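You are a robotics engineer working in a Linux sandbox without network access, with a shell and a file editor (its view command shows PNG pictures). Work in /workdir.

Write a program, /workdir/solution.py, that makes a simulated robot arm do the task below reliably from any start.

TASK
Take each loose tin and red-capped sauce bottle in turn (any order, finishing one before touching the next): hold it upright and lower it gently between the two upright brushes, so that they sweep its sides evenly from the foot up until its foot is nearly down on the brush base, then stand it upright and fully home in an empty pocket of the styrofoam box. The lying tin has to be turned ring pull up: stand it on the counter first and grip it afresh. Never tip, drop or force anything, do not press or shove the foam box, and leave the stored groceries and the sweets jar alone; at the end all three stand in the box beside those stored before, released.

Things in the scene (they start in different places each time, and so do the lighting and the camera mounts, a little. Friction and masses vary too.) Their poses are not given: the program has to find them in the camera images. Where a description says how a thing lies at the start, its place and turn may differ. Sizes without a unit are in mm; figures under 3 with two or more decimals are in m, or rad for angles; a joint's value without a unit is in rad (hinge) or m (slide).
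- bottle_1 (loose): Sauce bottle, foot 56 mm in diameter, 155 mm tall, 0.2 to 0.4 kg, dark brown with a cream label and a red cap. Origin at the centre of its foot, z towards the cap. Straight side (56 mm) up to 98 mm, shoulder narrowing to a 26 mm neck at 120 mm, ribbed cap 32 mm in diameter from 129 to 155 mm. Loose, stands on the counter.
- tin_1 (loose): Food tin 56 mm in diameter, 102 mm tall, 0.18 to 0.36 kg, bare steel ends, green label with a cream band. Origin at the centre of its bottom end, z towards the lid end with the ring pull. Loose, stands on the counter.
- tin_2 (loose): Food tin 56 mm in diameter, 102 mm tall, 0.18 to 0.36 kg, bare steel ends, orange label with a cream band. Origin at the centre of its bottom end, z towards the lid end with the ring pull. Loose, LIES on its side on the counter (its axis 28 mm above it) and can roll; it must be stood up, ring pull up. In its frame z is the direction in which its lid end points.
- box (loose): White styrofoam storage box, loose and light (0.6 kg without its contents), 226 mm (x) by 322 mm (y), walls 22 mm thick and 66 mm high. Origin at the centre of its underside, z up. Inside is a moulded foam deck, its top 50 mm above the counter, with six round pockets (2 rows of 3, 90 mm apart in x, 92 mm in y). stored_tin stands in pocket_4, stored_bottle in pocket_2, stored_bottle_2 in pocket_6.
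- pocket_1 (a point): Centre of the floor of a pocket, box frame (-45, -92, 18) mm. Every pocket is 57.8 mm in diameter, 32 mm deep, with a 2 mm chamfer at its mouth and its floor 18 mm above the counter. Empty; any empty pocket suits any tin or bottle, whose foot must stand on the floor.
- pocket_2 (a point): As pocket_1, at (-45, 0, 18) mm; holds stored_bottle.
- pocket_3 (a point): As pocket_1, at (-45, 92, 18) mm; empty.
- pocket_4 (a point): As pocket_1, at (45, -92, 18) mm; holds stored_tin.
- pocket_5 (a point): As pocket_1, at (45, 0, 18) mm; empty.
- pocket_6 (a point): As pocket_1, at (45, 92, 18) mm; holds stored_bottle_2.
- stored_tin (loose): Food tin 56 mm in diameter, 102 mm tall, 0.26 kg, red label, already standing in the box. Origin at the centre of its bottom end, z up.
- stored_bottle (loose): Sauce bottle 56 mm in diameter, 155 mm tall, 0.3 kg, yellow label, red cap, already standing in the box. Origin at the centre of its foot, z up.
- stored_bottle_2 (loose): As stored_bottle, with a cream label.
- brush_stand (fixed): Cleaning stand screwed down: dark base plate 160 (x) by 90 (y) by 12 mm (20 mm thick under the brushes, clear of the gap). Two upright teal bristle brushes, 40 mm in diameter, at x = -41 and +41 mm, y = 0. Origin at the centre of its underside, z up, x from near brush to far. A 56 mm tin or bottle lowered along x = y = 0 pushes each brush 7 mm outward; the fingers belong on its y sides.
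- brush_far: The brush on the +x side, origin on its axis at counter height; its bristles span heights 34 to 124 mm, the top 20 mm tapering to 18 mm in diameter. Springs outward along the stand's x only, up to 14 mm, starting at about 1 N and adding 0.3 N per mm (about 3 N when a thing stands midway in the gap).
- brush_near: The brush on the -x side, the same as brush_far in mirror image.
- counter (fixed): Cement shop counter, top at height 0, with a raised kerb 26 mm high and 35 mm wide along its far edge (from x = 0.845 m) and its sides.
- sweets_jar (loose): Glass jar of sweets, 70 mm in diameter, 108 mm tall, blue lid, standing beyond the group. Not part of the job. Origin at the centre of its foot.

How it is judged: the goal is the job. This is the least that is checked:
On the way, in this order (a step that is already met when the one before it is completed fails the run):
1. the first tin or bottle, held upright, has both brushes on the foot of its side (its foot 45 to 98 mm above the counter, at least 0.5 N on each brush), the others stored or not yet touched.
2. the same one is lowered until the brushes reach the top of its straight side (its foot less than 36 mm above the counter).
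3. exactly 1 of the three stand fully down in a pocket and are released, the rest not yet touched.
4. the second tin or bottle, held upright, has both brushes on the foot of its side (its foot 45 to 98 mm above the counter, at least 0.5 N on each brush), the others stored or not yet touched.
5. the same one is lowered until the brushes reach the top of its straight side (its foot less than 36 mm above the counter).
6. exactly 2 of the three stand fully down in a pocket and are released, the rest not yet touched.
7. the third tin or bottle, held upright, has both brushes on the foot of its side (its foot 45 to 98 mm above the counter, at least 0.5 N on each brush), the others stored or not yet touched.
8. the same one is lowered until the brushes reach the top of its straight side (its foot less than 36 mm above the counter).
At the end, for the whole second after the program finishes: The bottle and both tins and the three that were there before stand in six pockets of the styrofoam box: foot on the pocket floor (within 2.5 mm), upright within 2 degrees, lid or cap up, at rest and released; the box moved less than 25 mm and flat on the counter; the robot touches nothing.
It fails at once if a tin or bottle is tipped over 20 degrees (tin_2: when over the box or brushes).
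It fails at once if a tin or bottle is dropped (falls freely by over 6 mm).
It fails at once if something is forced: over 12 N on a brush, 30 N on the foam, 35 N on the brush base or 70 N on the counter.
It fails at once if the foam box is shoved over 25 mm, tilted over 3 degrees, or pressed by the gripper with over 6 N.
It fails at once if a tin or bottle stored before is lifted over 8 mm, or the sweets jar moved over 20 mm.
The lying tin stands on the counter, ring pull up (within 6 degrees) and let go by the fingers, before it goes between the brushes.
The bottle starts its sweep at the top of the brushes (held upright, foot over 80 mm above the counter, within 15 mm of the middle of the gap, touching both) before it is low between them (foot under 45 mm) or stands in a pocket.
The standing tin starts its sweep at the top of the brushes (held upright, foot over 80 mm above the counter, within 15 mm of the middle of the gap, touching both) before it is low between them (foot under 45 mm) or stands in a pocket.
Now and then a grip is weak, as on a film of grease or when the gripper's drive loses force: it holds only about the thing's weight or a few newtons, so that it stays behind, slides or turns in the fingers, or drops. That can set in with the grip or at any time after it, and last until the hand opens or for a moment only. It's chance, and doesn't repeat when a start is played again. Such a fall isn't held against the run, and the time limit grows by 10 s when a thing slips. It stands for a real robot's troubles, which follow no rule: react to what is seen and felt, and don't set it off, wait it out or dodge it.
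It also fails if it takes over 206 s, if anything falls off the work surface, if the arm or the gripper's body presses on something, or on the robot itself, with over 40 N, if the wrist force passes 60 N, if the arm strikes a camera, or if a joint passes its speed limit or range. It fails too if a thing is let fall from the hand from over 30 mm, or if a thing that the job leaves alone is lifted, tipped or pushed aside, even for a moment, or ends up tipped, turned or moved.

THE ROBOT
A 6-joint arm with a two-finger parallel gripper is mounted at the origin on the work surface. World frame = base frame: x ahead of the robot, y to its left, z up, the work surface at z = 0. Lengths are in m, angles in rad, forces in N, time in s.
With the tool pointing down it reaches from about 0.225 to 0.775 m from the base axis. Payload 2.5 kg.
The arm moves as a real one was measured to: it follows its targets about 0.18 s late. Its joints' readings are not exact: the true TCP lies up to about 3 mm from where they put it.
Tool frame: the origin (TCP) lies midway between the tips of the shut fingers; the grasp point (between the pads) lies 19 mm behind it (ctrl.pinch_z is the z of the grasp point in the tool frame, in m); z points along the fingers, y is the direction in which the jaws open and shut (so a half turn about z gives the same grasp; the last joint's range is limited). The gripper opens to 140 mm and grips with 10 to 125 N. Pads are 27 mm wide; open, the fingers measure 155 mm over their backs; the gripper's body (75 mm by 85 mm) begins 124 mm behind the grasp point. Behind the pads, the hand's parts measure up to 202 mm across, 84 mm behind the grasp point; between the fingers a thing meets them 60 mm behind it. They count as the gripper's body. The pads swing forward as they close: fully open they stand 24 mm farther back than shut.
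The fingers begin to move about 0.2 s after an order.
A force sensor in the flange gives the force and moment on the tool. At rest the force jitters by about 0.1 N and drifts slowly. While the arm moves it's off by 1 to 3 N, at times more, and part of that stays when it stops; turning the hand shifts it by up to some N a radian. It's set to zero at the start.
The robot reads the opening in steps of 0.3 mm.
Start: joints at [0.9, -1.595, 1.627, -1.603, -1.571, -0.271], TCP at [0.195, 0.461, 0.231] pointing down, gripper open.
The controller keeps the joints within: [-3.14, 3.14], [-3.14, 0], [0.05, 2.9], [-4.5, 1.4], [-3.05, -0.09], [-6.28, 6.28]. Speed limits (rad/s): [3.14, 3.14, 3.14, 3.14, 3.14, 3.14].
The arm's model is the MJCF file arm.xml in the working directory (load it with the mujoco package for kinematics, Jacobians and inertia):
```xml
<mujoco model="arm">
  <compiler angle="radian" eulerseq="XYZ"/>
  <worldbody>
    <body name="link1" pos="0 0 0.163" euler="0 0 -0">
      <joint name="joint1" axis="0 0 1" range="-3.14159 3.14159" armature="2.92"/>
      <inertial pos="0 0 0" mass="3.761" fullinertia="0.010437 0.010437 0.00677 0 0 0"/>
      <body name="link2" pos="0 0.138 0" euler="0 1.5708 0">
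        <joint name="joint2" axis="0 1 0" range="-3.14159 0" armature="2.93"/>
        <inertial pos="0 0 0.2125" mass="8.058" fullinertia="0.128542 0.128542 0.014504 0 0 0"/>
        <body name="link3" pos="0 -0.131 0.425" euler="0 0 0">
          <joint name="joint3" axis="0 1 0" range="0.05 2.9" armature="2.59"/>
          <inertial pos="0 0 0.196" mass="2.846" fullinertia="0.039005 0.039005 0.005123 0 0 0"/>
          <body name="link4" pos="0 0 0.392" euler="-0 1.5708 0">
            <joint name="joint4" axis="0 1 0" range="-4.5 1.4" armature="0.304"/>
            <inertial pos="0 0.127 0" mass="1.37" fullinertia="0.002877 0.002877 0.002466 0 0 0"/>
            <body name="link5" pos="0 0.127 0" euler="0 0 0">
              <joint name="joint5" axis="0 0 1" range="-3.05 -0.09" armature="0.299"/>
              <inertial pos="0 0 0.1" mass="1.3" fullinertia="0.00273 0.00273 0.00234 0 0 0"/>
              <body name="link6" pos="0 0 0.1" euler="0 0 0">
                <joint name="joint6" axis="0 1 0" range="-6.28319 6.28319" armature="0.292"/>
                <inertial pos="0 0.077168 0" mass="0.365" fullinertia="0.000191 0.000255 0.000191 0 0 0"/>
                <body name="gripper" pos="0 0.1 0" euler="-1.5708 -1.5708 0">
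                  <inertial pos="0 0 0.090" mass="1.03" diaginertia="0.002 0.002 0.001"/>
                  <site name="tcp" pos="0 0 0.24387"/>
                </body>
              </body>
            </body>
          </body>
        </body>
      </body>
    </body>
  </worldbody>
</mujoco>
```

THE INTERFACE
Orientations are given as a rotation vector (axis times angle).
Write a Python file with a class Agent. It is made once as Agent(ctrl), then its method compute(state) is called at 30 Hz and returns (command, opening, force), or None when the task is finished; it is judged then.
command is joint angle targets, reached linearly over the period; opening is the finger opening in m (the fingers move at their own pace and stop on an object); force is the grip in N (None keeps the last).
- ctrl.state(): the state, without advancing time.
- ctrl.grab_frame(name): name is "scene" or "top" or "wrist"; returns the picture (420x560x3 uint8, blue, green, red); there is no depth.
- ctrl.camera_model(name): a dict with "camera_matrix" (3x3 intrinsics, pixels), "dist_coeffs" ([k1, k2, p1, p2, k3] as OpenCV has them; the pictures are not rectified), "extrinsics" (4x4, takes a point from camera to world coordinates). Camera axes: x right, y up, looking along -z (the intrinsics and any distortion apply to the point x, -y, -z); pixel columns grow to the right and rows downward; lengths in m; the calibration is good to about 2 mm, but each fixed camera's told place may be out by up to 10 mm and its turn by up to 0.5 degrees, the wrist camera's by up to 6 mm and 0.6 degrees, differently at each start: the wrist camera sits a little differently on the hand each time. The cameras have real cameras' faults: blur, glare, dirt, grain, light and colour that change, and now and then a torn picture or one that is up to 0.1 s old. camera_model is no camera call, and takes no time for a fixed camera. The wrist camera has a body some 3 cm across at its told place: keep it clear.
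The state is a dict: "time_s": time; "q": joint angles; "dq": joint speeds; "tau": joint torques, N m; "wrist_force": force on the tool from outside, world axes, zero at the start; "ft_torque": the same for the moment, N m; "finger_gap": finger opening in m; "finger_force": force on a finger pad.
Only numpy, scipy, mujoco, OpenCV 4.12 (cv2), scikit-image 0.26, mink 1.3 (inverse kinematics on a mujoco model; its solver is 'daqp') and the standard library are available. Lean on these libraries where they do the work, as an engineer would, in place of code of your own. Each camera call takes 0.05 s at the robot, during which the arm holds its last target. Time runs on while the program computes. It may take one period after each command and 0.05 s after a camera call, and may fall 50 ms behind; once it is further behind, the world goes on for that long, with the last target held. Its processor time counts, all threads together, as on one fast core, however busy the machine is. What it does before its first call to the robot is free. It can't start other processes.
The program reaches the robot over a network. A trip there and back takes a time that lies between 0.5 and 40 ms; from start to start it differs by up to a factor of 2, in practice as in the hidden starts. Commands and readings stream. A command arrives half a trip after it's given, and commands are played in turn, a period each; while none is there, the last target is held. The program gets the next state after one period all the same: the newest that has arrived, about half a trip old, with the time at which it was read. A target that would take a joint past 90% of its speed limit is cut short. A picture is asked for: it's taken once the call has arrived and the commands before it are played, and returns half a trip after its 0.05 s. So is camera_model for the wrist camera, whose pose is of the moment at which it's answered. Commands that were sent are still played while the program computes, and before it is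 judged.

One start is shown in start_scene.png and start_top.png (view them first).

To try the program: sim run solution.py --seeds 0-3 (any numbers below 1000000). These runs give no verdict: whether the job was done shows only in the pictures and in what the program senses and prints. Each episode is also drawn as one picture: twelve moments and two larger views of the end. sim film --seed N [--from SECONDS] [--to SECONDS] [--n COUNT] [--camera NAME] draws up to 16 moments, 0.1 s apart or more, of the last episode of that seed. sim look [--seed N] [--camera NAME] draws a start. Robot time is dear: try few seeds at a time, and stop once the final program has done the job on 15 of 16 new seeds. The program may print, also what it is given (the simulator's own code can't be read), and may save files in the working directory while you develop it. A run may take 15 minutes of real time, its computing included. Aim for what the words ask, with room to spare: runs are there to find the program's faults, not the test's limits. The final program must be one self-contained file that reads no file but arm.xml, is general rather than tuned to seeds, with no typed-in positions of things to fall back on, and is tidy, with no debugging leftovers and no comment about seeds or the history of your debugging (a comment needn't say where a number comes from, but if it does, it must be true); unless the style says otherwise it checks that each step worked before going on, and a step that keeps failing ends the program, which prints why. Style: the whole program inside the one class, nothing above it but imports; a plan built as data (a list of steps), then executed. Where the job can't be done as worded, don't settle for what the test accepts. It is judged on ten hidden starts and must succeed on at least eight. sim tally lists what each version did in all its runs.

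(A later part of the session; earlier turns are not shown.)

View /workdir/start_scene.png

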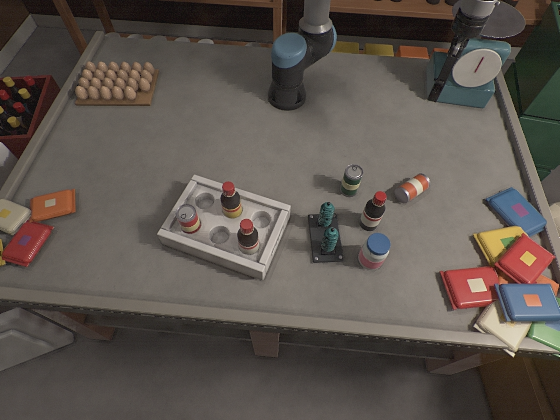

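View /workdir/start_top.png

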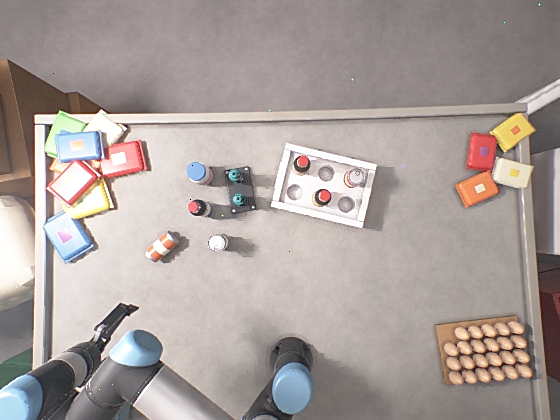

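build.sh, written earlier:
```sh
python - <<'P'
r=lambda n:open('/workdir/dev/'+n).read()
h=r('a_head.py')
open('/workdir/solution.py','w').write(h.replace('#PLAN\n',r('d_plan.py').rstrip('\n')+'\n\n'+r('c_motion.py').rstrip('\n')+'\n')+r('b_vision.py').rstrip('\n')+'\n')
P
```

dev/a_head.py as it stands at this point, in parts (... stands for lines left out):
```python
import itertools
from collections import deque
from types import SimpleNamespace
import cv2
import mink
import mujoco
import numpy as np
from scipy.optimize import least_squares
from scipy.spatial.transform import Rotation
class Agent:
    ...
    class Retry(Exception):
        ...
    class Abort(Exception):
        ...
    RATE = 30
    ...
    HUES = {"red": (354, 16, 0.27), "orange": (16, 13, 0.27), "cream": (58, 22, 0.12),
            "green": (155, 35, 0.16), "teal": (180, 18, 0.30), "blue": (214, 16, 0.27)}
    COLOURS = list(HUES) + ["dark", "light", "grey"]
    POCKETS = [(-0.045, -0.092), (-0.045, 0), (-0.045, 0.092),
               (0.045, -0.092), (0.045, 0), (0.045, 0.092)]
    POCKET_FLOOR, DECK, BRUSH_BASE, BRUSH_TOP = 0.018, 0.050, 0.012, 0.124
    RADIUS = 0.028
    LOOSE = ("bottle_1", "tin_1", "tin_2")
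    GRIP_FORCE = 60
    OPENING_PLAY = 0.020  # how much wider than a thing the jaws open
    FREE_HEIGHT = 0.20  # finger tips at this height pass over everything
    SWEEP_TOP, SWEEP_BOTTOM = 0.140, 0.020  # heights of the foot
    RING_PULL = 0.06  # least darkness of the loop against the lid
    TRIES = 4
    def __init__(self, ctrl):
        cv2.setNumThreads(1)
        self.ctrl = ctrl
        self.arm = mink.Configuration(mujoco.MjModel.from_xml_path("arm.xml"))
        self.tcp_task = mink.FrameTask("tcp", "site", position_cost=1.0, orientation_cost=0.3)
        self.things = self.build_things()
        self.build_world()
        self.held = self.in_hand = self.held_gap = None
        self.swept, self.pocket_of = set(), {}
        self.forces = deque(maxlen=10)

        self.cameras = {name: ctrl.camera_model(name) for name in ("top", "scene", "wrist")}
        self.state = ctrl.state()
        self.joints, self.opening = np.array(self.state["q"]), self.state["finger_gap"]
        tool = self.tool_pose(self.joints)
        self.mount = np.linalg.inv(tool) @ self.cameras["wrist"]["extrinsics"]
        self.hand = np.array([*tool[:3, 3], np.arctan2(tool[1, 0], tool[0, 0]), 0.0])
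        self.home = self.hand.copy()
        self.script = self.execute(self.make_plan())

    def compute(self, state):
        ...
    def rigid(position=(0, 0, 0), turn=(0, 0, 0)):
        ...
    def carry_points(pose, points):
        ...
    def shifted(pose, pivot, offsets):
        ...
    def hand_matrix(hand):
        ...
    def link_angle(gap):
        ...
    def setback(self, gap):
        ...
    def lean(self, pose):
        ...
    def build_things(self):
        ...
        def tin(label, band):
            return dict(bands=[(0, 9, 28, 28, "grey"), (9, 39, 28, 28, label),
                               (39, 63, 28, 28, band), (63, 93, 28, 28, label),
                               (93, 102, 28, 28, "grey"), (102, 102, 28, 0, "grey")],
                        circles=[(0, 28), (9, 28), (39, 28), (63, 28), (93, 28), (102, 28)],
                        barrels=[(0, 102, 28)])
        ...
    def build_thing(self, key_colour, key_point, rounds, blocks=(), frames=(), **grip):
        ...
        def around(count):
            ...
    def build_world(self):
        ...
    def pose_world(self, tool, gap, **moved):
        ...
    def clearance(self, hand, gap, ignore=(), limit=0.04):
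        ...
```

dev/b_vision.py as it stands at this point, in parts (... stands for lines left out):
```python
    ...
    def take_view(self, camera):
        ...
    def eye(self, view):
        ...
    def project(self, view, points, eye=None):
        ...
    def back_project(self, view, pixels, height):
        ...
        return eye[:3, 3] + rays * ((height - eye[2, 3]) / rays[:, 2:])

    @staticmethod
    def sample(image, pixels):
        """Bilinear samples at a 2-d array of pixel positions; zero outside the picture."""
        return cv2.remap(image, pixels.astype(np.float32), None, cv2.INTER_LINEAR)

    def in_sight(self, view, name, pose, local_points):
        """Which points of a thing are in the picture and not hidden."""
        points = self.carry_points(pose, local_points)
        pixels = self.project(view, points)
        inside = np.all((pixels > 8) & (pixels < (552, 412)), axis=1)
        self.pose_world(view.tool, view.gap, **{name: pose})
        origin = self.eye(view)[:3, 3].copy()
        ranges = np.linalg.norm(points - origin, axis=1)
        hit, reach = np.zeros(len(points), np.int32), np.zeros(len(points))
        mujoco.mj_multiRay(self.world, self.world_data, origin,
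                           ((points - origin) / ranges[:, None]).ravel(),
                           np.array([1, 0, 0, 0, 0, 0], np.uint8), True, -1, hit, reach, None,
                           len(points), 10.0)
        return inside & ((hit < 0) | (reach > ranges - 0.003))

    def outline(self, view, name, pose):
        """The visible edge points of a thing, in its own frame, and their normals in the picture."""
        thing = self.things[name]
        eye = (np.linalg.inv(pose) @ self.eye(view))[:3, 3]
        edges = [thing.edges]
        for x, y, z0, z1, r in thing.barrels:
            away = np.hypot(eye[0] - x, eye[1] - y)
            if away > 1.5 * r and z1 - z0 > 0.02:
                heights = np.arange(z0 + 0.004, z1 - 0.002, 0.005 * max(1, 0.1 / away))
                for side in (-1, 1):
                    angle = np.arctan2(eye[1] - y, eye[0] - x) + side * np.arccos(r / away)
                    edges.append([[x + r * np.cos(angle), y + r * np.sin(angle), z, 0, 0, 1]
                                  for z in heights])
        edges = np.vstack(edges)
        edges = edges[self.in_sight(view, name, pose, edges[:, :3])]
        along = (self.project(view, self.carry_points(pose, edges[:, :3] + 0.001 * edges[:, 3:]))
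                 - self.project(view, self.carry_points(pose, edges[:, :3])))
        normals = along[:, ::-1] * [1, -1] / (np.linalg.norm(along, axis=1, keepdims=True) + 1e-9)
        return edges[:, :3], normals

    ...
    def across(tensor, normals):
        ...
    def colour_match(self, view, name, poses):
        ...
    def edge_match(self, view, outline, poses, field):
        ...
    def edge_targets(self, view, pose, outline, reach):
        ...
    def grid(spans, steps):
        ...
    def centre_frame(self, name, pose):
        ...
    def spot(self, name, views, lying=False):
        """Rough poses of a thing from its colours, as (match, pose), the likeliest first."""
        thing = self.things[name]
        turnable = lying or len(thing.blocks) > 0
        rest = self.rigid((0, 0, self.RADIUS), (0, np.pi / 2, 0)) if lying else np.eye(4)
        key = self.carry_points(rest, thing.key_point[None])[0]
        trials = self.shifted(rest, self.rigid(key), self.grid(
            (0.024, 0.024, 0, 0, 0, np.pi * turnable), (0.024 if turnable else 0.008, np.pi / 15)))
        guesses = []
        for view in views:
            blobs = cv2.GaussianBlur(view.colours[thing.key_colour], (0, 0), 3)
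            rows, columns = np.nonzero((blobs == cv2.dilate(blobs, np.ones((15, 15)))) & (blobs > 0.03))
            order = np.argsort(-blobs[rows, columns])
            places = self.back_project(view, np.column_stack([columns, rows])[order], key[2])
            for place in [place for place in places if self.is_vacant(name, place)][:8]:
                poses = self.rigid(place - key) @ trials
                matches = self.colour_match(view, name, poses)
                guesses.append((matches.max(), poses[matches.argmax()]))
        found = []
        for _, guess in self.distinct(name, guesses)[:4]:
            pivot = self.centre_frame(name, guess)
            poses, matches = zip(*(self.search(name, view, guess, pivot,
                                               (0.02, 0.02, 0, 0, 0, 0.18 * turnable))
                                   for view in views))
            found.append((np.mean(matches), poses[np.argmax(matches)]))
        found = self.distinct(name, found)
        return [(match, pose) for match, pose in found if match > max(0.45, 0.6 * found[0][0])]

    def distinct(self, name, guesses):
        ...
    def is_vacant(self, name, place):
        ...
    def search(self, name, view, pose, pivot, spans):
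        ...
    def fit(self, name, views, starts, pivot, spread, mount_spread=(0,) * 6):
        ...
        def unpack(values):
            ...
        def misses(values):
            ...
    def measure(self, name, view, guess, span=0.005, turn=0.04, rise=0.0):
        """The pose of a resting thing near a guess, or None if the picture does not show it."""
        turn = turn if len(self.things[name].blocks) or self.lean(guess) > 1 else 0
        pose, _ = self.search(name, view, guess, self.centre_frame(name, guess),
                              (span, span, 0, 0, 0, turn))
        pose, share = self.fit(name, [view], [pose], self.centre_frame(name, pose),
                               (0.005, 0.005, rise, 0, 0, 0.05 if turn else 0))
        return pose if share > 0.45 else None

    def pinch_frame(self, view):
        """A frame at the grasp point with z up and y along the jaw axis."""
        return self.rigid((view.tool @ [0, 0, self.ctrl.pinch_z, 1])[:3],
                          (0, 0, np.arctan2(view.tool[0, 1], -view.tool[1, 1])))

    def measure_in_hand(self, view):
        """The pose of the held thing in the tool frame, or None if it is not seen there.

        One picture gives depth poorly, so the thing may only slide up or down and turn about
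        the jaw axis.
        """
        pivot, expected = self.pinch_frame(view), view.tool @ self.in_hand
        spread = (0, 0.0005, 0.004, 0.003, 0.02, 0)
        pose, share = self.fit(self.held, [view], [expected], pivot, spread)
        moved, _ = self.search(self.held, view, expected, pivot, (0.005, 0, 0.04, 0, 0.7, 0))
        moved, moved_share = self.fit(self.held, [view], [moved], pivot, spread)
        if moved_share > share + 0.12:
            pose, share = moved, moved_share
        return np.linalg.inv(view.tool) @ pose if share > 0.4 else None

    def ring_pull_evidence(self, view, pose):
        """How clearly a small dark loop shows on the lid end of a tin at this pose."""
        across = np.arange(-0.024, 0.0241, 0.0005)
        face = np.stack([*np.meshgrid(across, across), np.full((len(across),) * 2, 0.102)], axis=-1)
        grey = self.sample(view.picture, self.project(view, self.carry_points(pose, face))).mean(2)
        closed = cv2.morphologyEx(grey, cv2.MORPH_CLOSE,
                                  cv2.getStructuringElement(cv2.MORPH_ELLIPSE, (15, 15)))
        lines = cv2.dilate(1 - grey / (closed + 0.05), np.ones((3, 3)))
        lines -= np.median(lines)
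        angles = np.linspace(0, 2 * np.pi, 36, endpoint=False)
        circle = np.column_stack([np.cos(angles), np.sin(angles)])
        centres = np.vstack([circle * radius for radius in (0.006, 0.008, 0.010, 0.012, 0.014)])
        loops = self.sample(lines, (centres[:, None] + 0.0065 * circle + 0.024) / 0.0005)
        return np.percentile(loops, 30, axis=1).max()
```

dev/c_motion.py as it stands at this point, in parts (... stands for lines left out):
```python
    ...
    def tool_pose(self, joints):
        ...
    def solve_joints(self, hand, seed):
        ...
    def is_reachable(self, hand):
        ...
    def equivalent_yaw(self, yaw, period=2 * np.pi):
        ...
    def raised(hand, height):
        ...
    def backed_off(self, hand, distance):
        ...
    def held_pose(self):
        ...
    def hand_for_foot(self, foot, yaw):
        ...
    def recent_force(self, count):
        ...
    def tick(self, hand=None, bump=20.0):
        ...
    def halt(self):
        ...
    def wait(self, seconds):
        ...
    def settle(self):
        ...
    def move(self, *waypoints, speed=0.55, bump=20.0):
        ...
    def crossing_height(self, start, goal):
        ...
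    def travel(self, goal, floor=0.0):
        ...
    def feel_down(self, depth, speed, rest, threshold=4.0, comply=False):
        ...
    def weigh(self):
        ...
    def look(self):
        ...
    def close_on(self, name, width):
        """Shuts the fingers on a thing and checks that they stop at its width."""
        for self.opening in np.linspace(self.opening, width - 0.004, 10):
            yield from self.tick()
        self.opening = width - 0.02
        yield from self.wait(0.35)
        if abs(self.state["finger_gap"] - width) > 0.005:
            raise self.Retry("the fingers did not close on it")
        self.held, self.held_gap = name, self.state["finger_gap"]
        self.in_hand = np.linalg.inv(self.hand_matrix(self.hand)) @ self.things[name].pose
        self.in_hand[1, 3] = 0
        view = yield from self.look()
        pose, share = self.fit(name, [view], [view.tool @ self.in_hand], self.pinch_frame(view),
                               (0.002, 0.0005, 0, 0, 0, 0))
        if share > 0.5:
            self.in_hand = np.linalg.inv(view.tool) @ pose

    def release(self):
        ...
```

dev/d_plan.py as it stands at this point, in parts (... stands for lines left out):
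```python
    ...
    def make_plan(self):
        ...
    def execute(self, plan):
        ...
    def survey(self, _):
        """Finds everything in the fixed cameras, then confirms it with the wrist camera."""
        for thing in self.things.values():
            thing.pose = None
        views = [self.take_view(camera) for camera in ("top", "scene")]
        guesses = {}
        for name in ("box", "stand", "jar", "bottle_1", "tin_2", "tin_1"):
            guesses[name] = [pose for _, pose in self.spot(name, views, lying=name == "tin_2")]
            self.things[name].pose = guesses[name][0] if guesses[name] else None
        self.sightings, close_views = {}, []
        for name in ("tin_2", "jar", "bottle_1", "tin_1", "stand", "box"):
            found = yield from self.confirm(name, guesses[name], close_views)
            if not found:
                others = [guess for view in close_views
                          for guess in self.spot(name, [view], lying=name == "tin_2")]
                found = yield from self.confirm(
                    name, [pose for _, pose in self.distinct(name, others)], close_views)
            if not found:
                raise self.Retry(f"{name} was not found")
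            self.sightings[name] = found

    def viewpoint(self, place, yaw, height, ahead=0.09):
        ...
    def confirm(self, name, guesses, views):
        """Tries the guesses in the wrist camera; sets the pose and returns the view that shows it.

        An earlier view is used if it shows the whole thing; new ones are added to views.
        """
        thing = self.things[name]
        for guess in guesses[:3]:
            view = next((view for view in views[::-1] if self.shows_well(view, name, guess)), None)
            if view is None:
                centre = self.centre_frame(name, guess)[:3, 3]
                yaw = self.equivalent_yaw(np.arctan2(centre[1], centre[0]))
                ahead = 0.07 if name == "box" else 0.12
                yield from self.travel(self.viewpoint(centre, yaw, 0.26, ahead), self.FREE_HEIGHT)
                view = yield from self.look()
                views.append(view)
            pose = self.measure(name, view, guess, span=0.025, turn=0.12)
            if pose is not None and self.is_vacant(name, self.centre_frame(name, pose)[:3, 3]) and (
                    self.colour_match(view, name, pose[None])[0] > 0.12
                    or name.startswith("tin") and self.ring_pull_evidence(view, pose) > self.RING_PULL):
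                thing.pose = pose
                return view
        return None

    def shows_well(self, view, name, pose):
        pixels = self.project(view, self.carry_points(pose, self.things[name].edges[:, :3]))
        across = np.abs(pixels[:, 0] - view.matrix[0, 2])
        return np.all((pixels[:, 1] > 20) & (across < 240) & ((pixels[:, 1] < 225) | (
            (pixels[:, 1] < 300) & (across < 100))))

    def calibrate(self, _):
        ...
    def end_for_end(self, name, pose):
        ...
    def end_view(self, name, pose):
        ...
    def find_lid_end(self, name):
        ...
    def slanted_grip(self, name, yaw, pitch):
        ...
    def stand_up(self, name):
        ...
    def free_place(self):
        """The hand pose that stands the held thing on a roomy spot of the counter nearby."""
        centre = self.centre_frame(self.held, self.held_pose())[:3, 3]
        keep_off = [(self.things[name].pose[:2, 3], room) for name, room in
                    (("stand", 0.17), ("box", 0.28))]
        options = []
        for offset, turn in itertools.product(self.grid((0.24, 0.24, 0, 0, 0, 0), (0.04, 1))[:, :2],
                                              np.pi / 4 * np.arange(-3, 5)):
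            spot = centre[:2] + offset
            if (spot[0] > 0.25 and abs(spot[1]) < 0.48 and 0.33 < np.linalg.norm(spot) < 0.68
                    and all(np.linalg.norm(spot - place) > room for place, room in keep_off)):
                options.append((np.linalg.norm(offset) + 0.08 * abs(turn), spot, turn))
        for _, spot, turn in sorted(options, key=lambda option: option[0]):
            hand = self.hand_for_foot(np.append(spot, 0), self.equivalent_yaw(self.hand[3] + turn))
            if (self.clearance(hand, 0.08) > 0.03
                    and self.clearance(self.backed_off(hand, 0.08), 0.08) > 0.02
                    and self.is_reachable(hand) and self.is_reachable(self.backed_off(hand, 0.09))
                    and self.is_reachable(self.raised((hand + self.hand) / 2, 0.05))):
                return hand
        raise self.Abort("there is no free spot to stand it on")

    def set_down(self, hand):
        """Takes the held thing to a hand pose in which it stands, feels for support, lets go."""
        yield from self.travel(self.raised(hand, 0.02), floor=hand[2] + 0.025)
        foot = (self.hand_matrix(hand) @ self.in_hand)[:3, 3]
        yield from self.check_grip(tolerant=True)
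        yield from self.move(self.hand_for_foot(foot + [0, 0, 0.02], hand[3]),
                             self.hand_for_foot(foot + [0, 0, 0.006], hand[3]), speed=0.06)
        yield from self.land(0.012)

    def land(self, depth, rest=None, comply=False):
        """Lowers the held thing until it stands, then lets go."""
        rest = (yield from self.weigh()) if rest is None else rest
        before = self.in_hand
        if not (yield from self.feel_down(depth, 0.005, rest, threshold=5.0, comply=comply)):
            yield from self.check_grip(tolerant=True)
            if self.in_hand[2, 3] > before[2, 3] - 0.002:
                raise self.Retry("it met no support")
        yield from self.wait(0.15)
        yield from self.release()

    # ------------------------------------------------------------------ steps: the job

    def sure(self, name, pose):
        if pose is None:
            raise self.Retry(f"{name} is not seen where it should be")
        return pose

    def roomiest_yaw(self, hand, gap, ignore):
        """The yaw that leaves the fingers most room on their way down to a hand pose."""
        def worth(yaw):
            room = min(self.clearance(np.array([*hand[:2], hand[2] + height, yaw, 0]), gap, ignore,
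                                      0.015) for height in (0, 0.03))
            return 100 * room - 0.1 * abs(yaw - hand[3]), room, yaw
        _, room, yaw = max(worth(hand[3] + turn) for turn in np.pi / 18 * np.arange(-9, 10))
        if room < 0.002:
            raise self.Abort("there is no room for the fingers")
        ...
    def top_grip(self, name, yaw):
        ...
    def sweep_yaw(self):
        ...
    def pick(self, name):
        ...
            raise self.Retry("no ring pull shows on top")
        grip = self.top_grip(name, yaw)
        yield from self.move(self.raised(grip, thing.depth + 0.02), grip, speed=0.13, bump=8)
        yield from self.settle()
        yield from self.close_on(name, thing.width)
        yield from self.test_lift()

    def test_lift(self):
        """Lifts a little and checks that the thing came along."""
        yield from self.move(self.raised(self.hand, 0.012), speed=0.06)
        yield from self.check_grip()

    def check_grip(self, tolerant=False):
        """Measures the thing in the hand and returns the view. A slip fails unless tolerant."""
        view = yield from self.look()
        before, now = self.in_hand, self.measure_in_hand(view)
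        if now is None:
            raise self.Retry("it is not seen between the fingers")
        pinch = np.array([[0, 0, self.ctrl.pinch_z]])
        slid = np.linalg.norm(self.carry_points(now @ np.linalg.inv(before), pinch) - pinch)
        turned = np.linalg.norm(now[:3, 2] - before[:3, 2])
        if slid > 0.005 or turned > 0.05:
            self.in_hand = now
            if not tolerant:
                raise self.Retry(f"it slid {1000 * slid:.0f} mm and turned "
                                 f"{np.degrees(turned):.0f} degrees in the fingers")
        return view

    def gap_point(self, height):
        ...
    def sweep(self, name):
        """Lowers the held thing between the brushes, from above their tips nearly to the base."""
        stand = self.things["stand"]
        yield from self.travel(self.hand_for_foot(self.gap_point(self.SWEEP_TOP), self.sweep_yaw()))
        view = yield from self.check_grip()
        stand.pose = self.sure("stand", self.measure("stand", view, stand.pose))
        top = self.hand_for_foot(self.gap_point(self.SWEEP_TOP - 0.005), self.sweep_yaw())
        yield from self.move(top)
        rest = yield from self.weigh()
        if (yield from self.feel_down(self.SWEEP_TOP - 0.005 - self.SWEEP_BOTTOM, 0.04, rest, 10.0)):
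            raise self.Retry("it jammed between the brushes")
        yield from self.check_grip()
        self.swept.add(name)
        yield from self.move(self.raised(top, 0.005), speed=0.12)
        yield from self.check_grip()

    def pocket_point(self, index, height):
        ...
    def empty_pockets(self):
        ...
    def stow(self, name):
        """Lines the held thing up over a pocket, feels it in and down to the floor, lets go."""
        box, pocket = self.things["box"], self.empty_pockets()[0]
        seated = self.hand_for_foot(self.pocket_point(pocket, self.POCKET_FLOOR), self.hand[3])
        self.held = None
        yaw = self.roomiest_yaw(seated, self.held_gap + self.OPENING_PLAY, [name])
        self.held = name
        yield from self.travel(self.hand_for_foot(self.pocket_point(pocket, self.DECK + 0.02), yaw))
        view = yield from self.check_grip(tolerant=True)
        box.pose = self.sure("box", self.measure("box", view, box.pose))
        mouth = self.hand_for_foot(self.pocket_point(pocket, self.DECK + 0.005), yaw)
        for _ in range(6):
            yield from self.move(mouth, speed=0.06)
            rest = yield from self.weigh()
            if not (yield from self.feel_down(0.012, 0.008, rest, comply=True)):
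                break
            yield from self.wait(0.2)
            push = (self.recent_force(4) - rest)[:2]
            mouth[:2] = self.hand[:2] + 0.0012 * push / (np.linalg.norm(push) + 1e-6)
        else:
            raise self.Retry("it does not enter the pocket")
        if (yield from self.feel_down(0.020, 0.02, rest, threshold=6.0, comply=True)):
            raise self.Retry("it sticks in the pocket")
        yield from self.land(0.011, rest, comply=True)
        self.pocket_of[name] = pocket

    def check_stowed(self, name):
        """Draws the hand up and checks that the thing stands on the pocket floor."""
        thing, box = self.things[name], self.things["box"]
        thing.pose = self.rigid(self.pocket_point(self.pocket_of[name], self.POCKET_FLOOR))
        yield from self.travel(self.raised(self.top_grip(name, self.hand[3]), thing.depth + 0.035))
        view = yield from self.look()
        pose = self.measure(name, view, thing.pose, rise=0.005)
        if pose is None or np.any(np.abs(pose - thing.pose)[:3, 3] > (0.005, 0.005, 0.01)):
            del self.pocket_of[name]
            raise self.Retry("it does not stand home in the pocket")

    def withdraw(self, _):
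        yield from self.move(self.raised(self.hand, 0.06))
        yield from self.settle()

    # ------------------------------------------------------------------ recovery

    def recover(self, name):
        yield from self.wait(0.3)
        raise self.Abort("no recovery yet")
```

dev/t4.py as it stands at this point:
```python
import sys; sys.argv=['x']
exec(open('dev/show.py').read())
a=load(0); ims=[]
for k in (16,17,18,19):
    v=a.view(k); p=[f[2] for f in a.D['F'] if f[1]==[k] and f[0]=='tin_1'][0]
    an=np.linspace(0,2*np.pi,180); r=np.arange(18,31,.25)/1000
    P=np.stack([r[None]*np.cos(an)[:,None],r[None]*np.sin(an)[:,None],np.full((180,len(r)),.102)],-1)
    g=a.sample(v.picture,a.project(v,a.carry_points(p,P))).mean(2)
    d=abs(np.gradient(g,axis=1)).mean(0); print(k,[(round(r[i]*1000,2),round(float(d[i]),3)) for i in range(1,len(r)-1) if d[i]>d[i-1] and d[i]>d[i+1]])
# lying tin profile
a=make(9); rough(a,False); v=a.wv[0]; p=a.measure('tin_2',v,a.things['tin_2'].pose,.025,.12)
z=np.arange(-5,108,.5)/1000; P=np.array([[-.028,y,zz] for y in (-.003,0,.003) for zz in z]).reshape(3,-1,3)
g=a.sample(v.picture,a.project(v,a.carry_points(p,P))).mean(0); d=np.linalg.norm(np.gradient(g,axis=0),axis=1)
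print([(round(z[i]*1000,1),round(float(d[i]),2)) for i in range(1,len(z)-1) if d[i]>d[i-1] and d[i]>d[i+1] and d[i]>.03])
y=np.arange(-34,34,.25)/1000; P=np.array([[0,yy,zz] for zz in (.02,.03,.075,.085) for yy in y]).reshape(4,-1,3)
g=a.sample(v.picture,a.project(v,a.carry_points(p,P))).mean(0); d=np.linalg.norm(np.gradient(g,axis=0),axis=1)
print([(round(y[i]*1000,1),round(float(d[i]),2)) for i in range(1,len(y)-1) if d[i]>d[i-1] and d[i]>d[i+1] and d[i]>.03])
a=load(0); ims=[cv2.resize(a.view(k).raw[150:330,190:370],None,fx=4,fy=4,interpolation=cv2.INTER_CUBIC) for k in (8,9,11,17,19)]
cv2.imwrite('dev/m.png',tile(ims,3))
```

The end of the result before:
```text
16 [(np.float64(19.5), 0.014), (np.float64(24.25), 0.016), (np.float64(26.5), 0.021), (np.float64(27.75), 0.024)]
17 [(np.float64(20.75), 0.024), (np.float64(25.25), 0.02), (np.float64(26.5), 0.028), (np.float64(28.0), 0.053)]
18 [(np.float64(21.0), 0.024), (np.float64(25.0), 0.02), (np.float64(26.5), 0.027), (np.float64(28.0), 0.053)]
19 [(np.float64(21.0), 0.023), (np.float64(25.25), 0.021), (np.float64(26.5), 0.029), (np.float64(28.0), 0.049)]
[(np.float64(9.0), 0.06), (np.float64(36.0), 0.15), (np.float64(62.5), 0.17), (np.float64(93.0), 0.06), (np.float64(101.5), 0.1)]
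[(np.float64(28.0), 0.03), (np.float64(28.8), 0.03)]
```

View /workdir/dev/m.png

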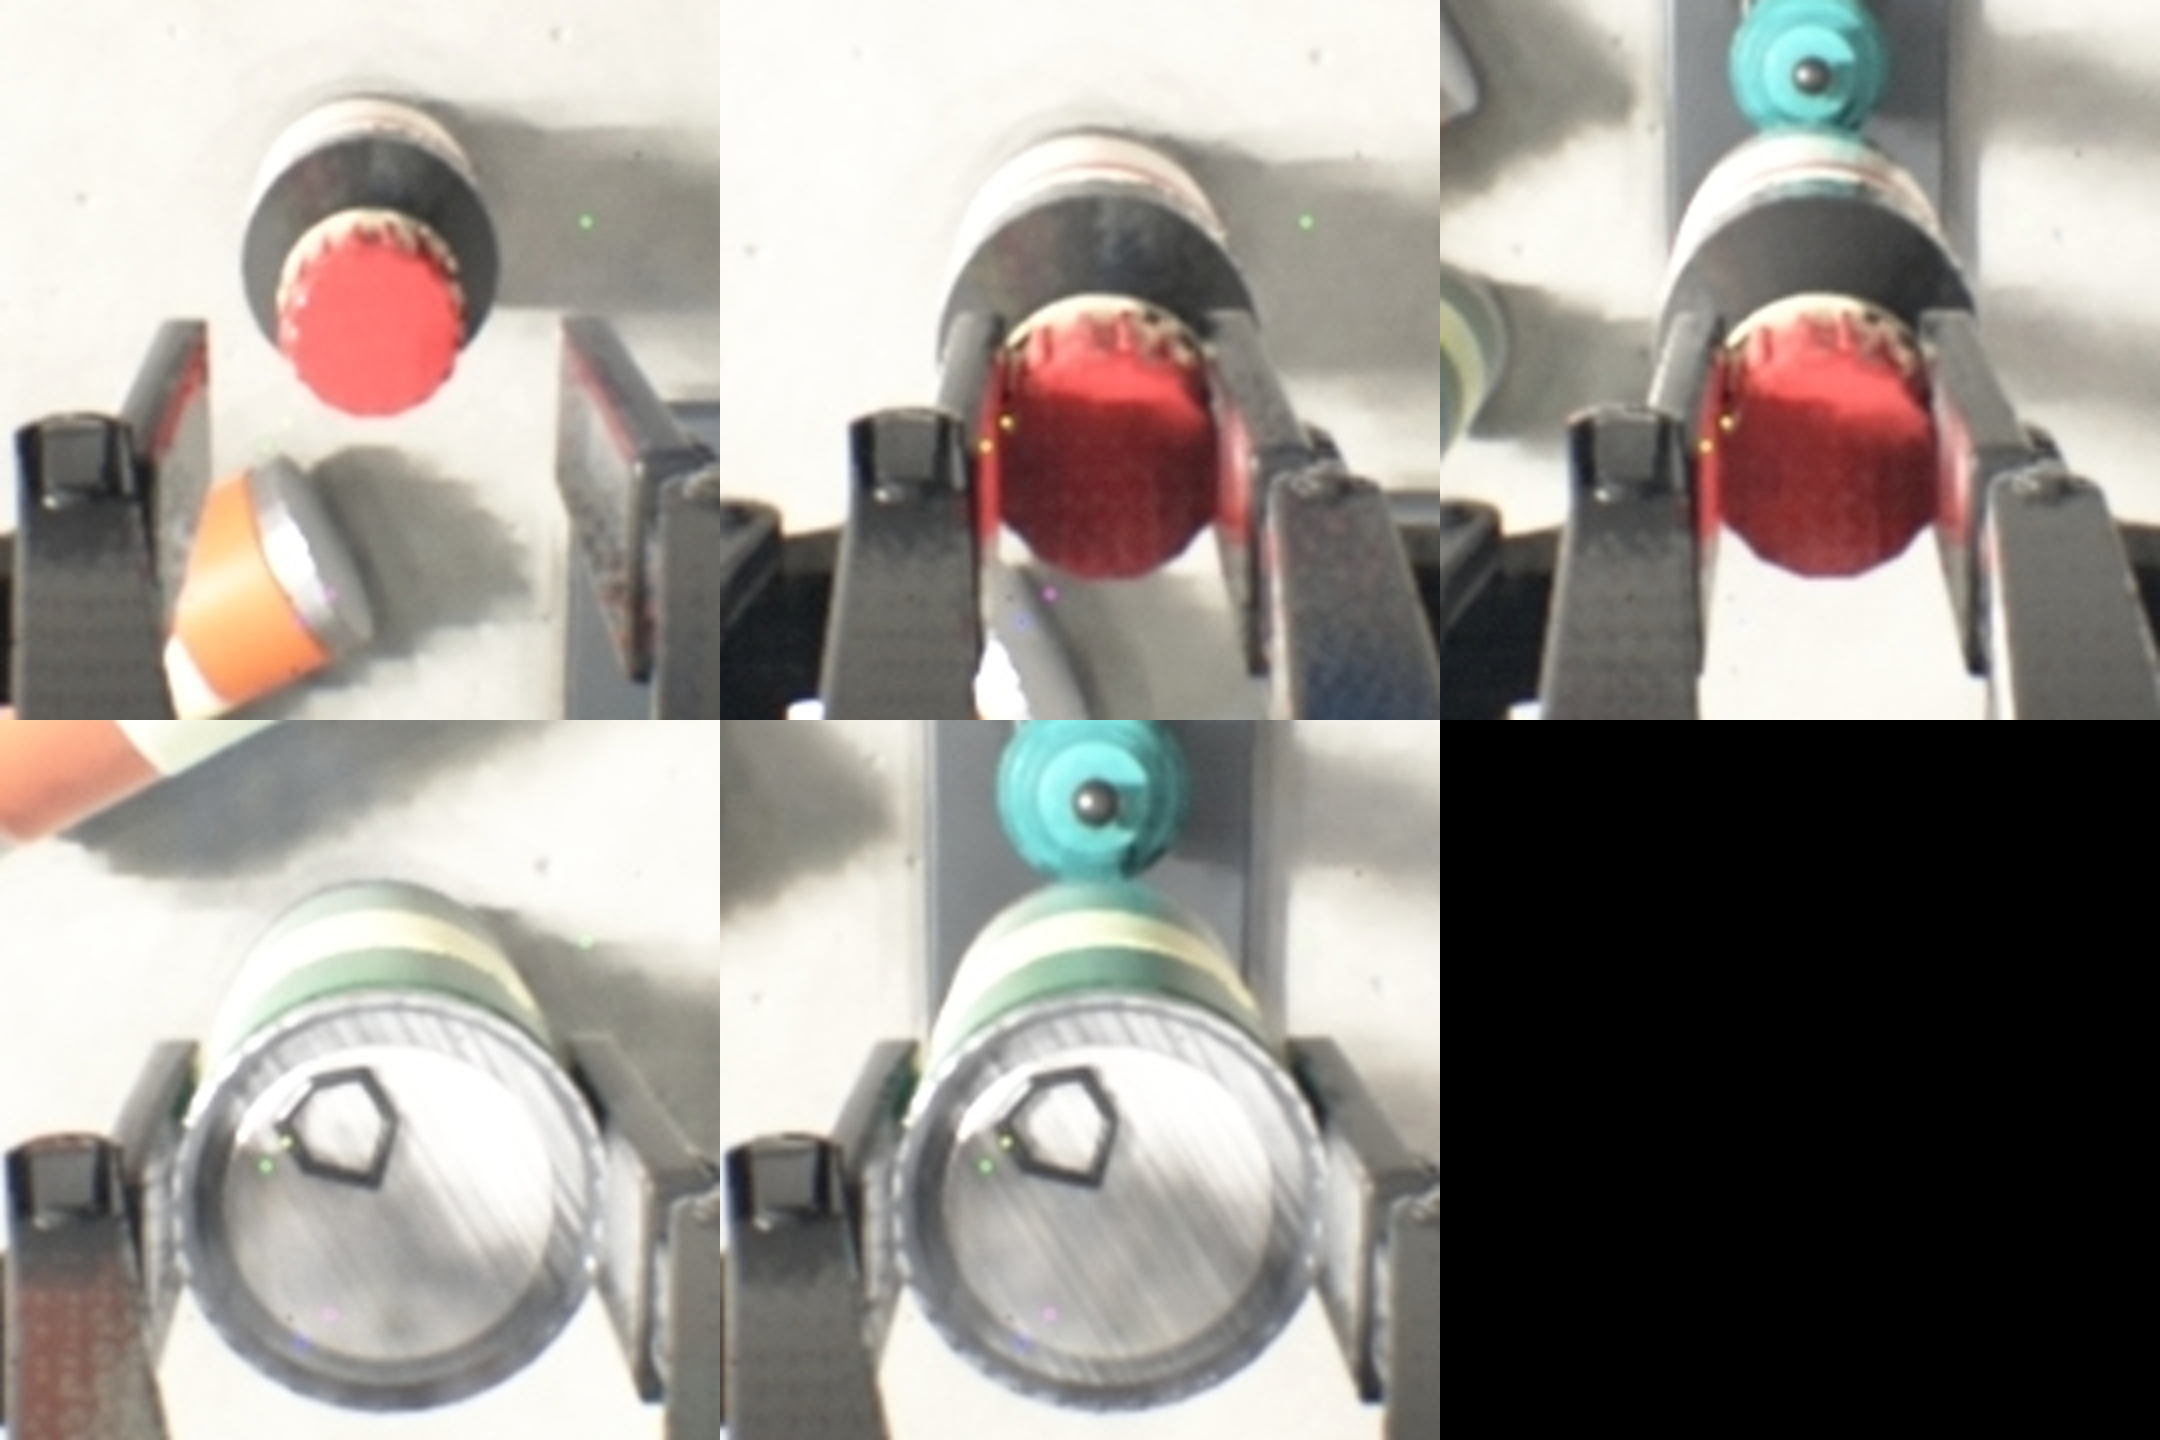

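```bash
cd /workdir; python - <<'E'
p='dev/a_head.py'; s=open(p).read()
s=s.replace('''(9, 39, 28, 28, label),
                               (39, 63, 28, 28, band), (63, 93,''','''(9, 38, 28, 28, label),
                               (38, 64, 28, 28, band), (64, 93,''').replace("circles=[(0, 28), (9, 28), (39, 28), (63, 28), (93, 28), (102, 28)],","circles=[(0, 28), (9, 28), (38, 28), (64, 28), (93, 28), (102, 28),\n                                 (102, 21)],")
s=s.replace("self.held = self.in_hand = self.held_gap = None","self.held = self.in_hand = self.held_gap = self.skin = None")
s=s.replace("self.swept, self.pocket_of = set(), {}","self.swept, self.pocket_of, self.sightings = set(), {}, {}").replace("TRIES = 4","TRIES = 5")
open(p,'w').write(s)

p='dev/b_vision.py'; s=open(p).read()
i=s.index('    def in_sight'); j=s.index('    def outline')
s=s[:i]+'''    def cast_rays(self, view, points):
        """Where the lines of sight towards the points first meet the world model: geom, place."""
        origin = self.eye(view)[:3, 3].copy()
        rays = (points - origin) / np.linalg.norm(points - origin, axis=1, keepdims=True)
        hit, reach = np.zeros(len(points), np.int32), np.zeros(len(points))
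        mujoco.mj_multiRay(self.world, self.world_data, origin, rays.ravel(),
                           np.array([1, 0, 0, 0, 0, 0], np.uint8), True, -1, hit, reach, None,
                           len(points), 10.0)
        return hit, origin + rays * np.where(hit < 0, 10.0, reach)[:, None]

    def in_sight(self, view, name, pose, local_points):
        """Which points of a thing are in the picture and not hidden."""
        points = self.carry_points(pose, local_points)
        inside = np.all(np.abs(self.project(view, points) - view.matrix[:2, 2])
                        < view.matrix[:2, 2] - 8, axis=1)
        self.pose_world(view.tool, view.gap, **{name: pose})
        origin, (_, met) = self.eye(view)[:3, 3], self.cast_rays(view, points)
        return inside & (np.linalg.norm(met - origin, axis=1)
                         > np.linalg.norm(points - origin, axis=1) - 0.003)

'''+s[j:]
i=s.index('    def measure_in_hand'); j=s.index('    def ring_pull_evidence')
s=s[:i]+'''    def learn_skin(self, view):
        """Points on the held thing's visible surface, in its frame, and their colours."""
        self.pose_world(view.tool, view.gap)
        pixels = np.mgrid[160:400:4, 60:400:4].reshape(2, -1).T
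        hit, met = self.cast_rays(view, self.back_project(view, pixels, 0.0))
        ours = np.isin(hit, self.geoms[self.held])
        return (self.carry_points(np.linalg.inv(view.tool @ self.in_hand), met[ours]),
                view.picture[pixels[ours, 1], pixels[ours, 0]])

    def measure_in_hand(self, view):
        """The pose of the held thing in the tool frame, or None if it is not seen there.

        The thing is matched to how it looked when gripped, sliding along and turning in the pads.
        """
        pivot, pose = self.pinch_frame(view), view.tool @ self.in_hand
        shown = self.in_sight(view, self.held, pose, self.skin[0])
        points, learnt = self.skin[0][shown], self.skin[1][shown]

        def best_within(pose, spans, steps, stride):
            offsets = self.grid(spans, steps)
            poses = self.shifted(pose, pivot, offsets)
            seen = self.sample(view.picture,
                               self.project(view, self.carry_points(poses, points[::stride])))
            seen = (seen - seen.mean(axis=1, keepdims=True)).reshape(len(poses), -1)
            model = (learnt[::stride] - learnt[::stride].mean(axis=0)).ravel()
            likeness = seen @ model / (np.linalg.norm(seen, axis=1) * np.linalg.norm(model) + 1e-6)
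            best = np.argmax(likeness - 1.5 * np.abs(offsets[:, 0]))
            return likeness[best], poses[best]

        near = (0, 0, 0.003, 0, 0.04, 0), (0.0005, 0.008), 1
        likeness, best = best_within(pose, *near)
        _, far = best_within(pose, (0.006, 0, 0.045, 0, 0.7, 0), (0.003, 0.06), 4)
        far_likeness, far = best_within(far, *near)
        if far_likeness > likeness + 0.04:
            likeness, best = far_likeness, far
        return np.linalg.inv(view.tool) @ best if likeness > 0.45 else None

'''+s[j:]
s=s.replace("(span, span, 0, 0, 0, turn))","(span, span, rise, 0, 0, turn))")
open(p,'w').write(s)

p='dev/c_motion.py'; s=open(p).read()
s=s.replace('''            self.in_hand = np.linalg.inv(view.tool) @ pose
''','''            self.in_hand = np.linalg.inv(view.tool) @ pose
        self.skin = self.learn_skin(view)
''')
open(p,'w').write(s)

p='dev/d_plan.py'; s=open(p).read()
s=s.replace("        self.sightings, close_views = {}, []","        close_views = []")
i=s.index('    def set_down'); j=s.index('    # ------------------------------------------------------------------ steps: the job')
s=s[:i]+'''    def set_down(self, hand):
        """Takes the held thing to a hand pose in which it stands, feels for support, lets go."""
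        foot = (self.hand_matrix(hand) @ self.in_hand)[:3, 3]
        yield from self.travel(self.raised(hand, 0.02), floor=hand[2] + 0.025)
        yield from self.check_grip(tolerant=True)
        hand = self.hand_for_foot(foot, hand[3])
        if abs(hand[4]) > 1.35 or not self.is_reachable(hand):
            raise self.Abort("it has turned too far in the fingers to be stood up")
        yield from self.move(self.raised(hand, 0.02), speed=0.1, bump=10)
        yield from self.land(foot[2])

    def land(self, support, rest=None, comply=False):
        """Lowers the held thing until it stands on a support at this height, then lets go."""
        rest = (yield from self.weigh()) if rest is None else rest
        for _ in range(3):
            height = self.held_pose()[2, 3] - support
            if height > 0.007 and (yield from self.feel_down(height - 0.005, 0.03, rest, 8.0, comply)):
                break
            if (yield from self.feel_down(0.012, 0.005, rest, 5.0, comply)):
                break
            # A weak grip passes on no force: the thing then stops and the fingers slide on.
            height = self.held_pose()[2, 3]
            yield from self.check_grip(tolerant=True)
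            if self.held_pose()[2, 3] > height + 0.003 and self.held_pose()[2, 3] < support + 0.005:
                break
        else:
            raise self.Retry("it met no support")
        yield from self.wait(0.15)
        yield from self.release()

'''+s[j:]
i=s.index('    def test_lift'); j=s.index('    def check_grip')
s=s[:i]+'''    def test_lift(self):
        """Lifts a little and checks that the thing came along; if not, puts it back."""
        yield from self.move(self.raised(self.hand, 0.012), speed=0.06)
        try:
            yield from self.check_grip()
        except self.Retry:
            if self.held:
                lay = self.things[self.held].pose
                yield from self.feel_down(0.012, 0.008, (yield from self.weigh()), 5.0)
                self.in_hand = np.linalg.inv(self.hand_matrix(self.hand)) @ lay
                yield from self.release()
            raise

'''+s[j:]
s=s.replace("if slid > 0.005 or turned > 0.05:","if slid > 0.0028 or turned > 0.035:")
s=s.replace('''        stand = self.things["stand"]
        yield from self.travel(self.hand_for_foot(self.gap''','''        if name in self.swept:
            return
        stand = self.things["stand"]
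        yield from self.travel(self.hand_for_foot(self.gap''')
s=s.replace('''        if (yield from self.feel_down(0.020, 0.02, rest, threshold=6.0, comply=True)):
            raise self.Retry("it sticks in the pocket")
        yield from self.land(0.011, rest, comply=True)
''','''        yield from self.check_grip()
        if (yield from self.feel_down(0.020, 0.02, rest, threshold=6.0, comply=True)):
            raise self.Retry("it sticks in the pocket")
        yield from self.land(self.POCKET_FLOOR, rest, comply=True)
''')
s=s.replace('''        pose = self.measure(name, view, thing.pose, rise=0.005)
        if pose is None or np.any(np.abs(pose - thing.pose)[:3, 3] > (0.005, 0.005, 0.01)):''','''        pose = self.measure(name, view, thing.pose, span=0.0, rise=0.035)
        if pose is None or np.any(np.abs(pose - thing.pose)[:3, 3] > (0.005, 0.005, 0.01)):''')
s=s.replace('''        thing, box = self.things[name], self.things["box"]
        thing.pose = self.rigid(self.pocket''','''        thing = self.things[name]
        thing.pose = self.rigid(self.pocket''')
s=s.replace("self.grid((0.24, 0.24, 0","self.grid((0.36, 0.36, 0")
i=s.index('    def recover')
s=s[:i]+'''    def pocket_at(self, place, within):
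        return next((index for index in self.empty_pockets() if np.linalg.norm(
            self.pocket_point(index, place[2]) - place) < within), None)

    def put_down(self):
        """Stands the held thing on the nearest support: brush base, pocket floor or counter."""
        yield from self.check_grip(tolerant=True)
        foot = self.held_pose()[:3, 3]
        pocket = self.pocket_at(foot, 0.006)
        if np.linalg.norm(foot - self.gap_point(foot[2])) < 0.02:
            yield from self.move(self.hand_for_foot(self.gap_point(foot[2]), self.sweep_yaw()),
                                 speed=0.05)
            yield from self.land(self.BRUSH_BASE)
        elif pocket is not None and foot[2] < self.DECK - 0.005:
            yield from self.land(self.POCKET_FLOOR, comply=True)
        else:
            yield from self.set_down(self.free_place())

    def resting_guesses(self, pose):
        """Where a thing let go at this pose may have come to rest without tipping over."""
        foot = pose[:3, 3]
        if self.lean(pose) > 1:
            heading = self.rigid(turn=(0, 0, np.arctan2(pose[1, 2], pose[0, 2])))
            return [self.rigid((*foot[:2], self.RADIUS)) @ heading @ self.rigid(turn=(0, np.pi / 2, 0))]
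        if np.linalg.norm(foot - self.gap_point(foot[2])) < 0.02:
            return [self.rigid(self.gap_point(self.BRUSH_BASE))]
        in_box = self.carry_points(np.linalg.inv(self.things["box"].pose), foot[None])[0, :2]
        if np.any(np.abs(in_box) > (0.113, 0.161)):
            return [self.rigid((*foot[:2], 0))]
        pocket = self.pocket_at(foot, 0.03)
        seated = [] if pocket is None else [self.rigid(self.pocket_point(pocket, self.POCKET_FLOOR))]
        return seated + [self.rigid((*foot[:2], self.DECK))]

    def recover(self, name):
        """Frees the hand and finds the thing again, wherever and however it has come to rest."""
        thing = self.things[name]
        yield from self.wait(0.2)
        if self.held:
            yield from self.put_down()
        elif self.opening < self.state["finger_gap"] or self.opening < thing.width:
            self.opening = max(self.state["finger_gap"], thing.width) + self.OPENING_PLAY
            yield from self.wait(0.6)
        last_pose, thing.pose = thing.pose, None
        yield from self.move(self.backed_off(self.hand, np.clip(0.16 - self.hand[2], 0, 0.08)),
                             speed=0.2)
        self.opening = 0.1
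        above = np.array([*self.hand[:2], max(self.hand[2], self.FREE_HEIGHT), self.hand[3], 0])
        yield from self.travel(above)
        views = [(yield from self.look())]
        for guess in self.resting_guesses(last_pose):
            in_gap = np.allclose(guess[:3, 3], self.gap_point(self.BRUSH_BASE))
            pose = self.measure(name, views[0], guess, span=0.0 if guess[2, 3] < self.RADIUS
                                and guess[2, 3] > 0 else 0.02, turn=0.2, rise=0.06 * in_gap)
            if self.is_shown(name, views[0], pose):
                thing.pose = pose
                break
        else:
            thing.pose = last_pose
            yield from self.search_counter(name)
        pocket = self.pocket_at(thing.pose[:3, 3], 0.004)
        if pocket is not None and thing.pose[2, 3] < self.POCKET_FLOOR + 0.005 and name in self.swept:
            self.pocket_of[name] = pocket

    def search_counter(self, name):
        """Takes the arm out of the way and looks for a lost thing, standing or lying."""
        yield from self.travel(self.home, floor=0.28)
        yield from self.settle()
        views = [self.take_view(camera) for camera in ("top", "scene")]
        guesses = sorted(self.spot(name, views) + self.spot(name, views, lying=True),
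                         key=lambda guess: -guess[0])
        if not (yield from self.confirm(name, [pose for _, pose in guesses], [])):
            raise self.Retry("it was not found again")

'''
s=s.replace('''            if pose is not None and self.is_vacant(name, self.centre_frame(name, pose)[:3, 3]) and (
                    self.colour_match(view, name, pose[None])[0] > 0.12
                    or name.startswith("tin") and self.ring_pull_evidence(view, pose) > self.RING_PULL):
''','''            if self.is_shown(name, view, pose):
''').replace('''    def shows_well(''','''    def is_shown(self, name, view, pose):
        """Whether a fitted outline really is this thing: by its colours, or a tin by its lid."""
        if pose is None or not self.is_vacant(name, self.centre_frame(name, pose)[:3, 3]):
            return False
        if name.startswith("tin") and self.lean(pose) < 1:
            return self.ring_pull_evidence(view, pose) > self.RING_PULL
        return self.colour_match(view, name, pose[None])[0] > (0.3 if name in self.LOOSE else 0.12)

    def shows_well(''')
open(p,'w').write(s)
p='dev/b_vision.py'; s=open(p).read()
s=s.replace("(0.005, 0.005, rise, 0, 0, 0.05 if turn else 0))","(span, span, rise, 0, 0, turn))")
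open(p,'w').write(s)
E
sh dev/build.sh
cat > dev/t5.py <<'E'
import sys; args=sys.argv[1:]; sys.argv=['x']
exec(open('dev/show.py').read())
for seed in args:
  a=load(seed); prev=None
  for k,V in enumerate(a.D['V']):
    if not V['held']: prev=None; continue
    v=a.view(k)
    if prev is None: ih=a.in_hand; a.skin=a.learn_skin(v); prev=1; print('ref',k,a.held,len(a.skin[0])); continue
    out=''
    for off in ((0,0,0,0,0,0),(0,0,.005,0,0,0),(0,0,.02,0,0,0),(0,0,-.012,0,0,0),(0,0,0.01,0,.3,0),(0,0,0,0,-.1,0)):
        a.in_hand=np.linalg.inv(v.tool)@a.shifted(v.tool@ih,a.pinch_frame(v),off)
        t=time.process_time(); n=a.measure_in_hand(v); t=time.process_time()-t
        pin=np.array([[0,0,-.0188]])
        out+=' None' if n is None else ' | %.1fmm %.1fdeg'%(1000*np.linalg.norm(a.carry_points(n@np.linalg.inv(ih),pin)-pin),57*np.linalg.norm(n[:3,2]-ih[:3,2]))
    print(k,out,'%.2fs'%t)
E
python dev/t5.py 0
```

```text
ref 9 bottle_1 359
10  | 0.0mm 0.0deg | 2.0mm 0.5deg | 0.0mm 0.0deg | 0.0mm 0.0deg | 0.1mm 0.5deg | 0.0mm 0.2deg 0.21s
11  | 0.0mm 0.0deg | 2.0mm 0.0deg | 0.0mm 0.0deg | 0.0mm 0.0deg | 0.1mm 1.4deg | 0.5mm 0.2deg 0.19s
12  | 0.5mm 0.5deg | 2.0mm 0.5deg | 0.5mm 0.5deg | 0.5mm 0.5deg | 2.2mm 3.0deg | 0.5mm 0.5deg 0.16s
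13  | 0.0mm 0.0deg | 2.0mm 0.0deg | 0.0mm 0.0deg | 0.0mm 0.0deg | 0.1mm 1.4deg | 0.5mm 0.2deg 0.21s
14  | 0.5mm 0.0deg | 2.0mm 0.0deg | 0.5mm 0.0deg | 0.5mm 0.0deg | 13.1mm 3.4deg | 0.5mm 0.2deg 0.20s
ref 17 tin_1 676
18  | 0.0mm 0.0deg | 2.0mm 0.9deg | 0.0mm 0.0deg | 0.0mm 0.0deg | 3.3mm 3.4deg | 0.5mm 0.2deg 0.35s
19  | 0.5mm 0.0deg | 2.0mm 1.4deg | 0.5mm 0.0deg | 0.5mm 0.0deg | 3.7mm 3.4deg | 0.5mm 0.2deg 0.35s
20  | 0.0mm 0.0deg | 2.0mm 0.9deg | 0.0mm 0.0deg | 0.0mm 0.0deg | 3.7mm 3.4deg | 0.5mm 0.0deg 0.34s
21  | 0.5mm 0.0deg | 2.0mm 1.4deg | 0.5mm 0.0deg | 0.5mm 0.0deg | 3.7mm 3.4deg | 0.5mm 0.2deg 0.40s
22  | 0.5mm 0.5deg | 2.0mm 1.4deg | 0.0mm 0.5deg | 0.5mm 0.5deg | 3.3mm 3.9deg | 0.5mm 0.7deg 0.37s
```

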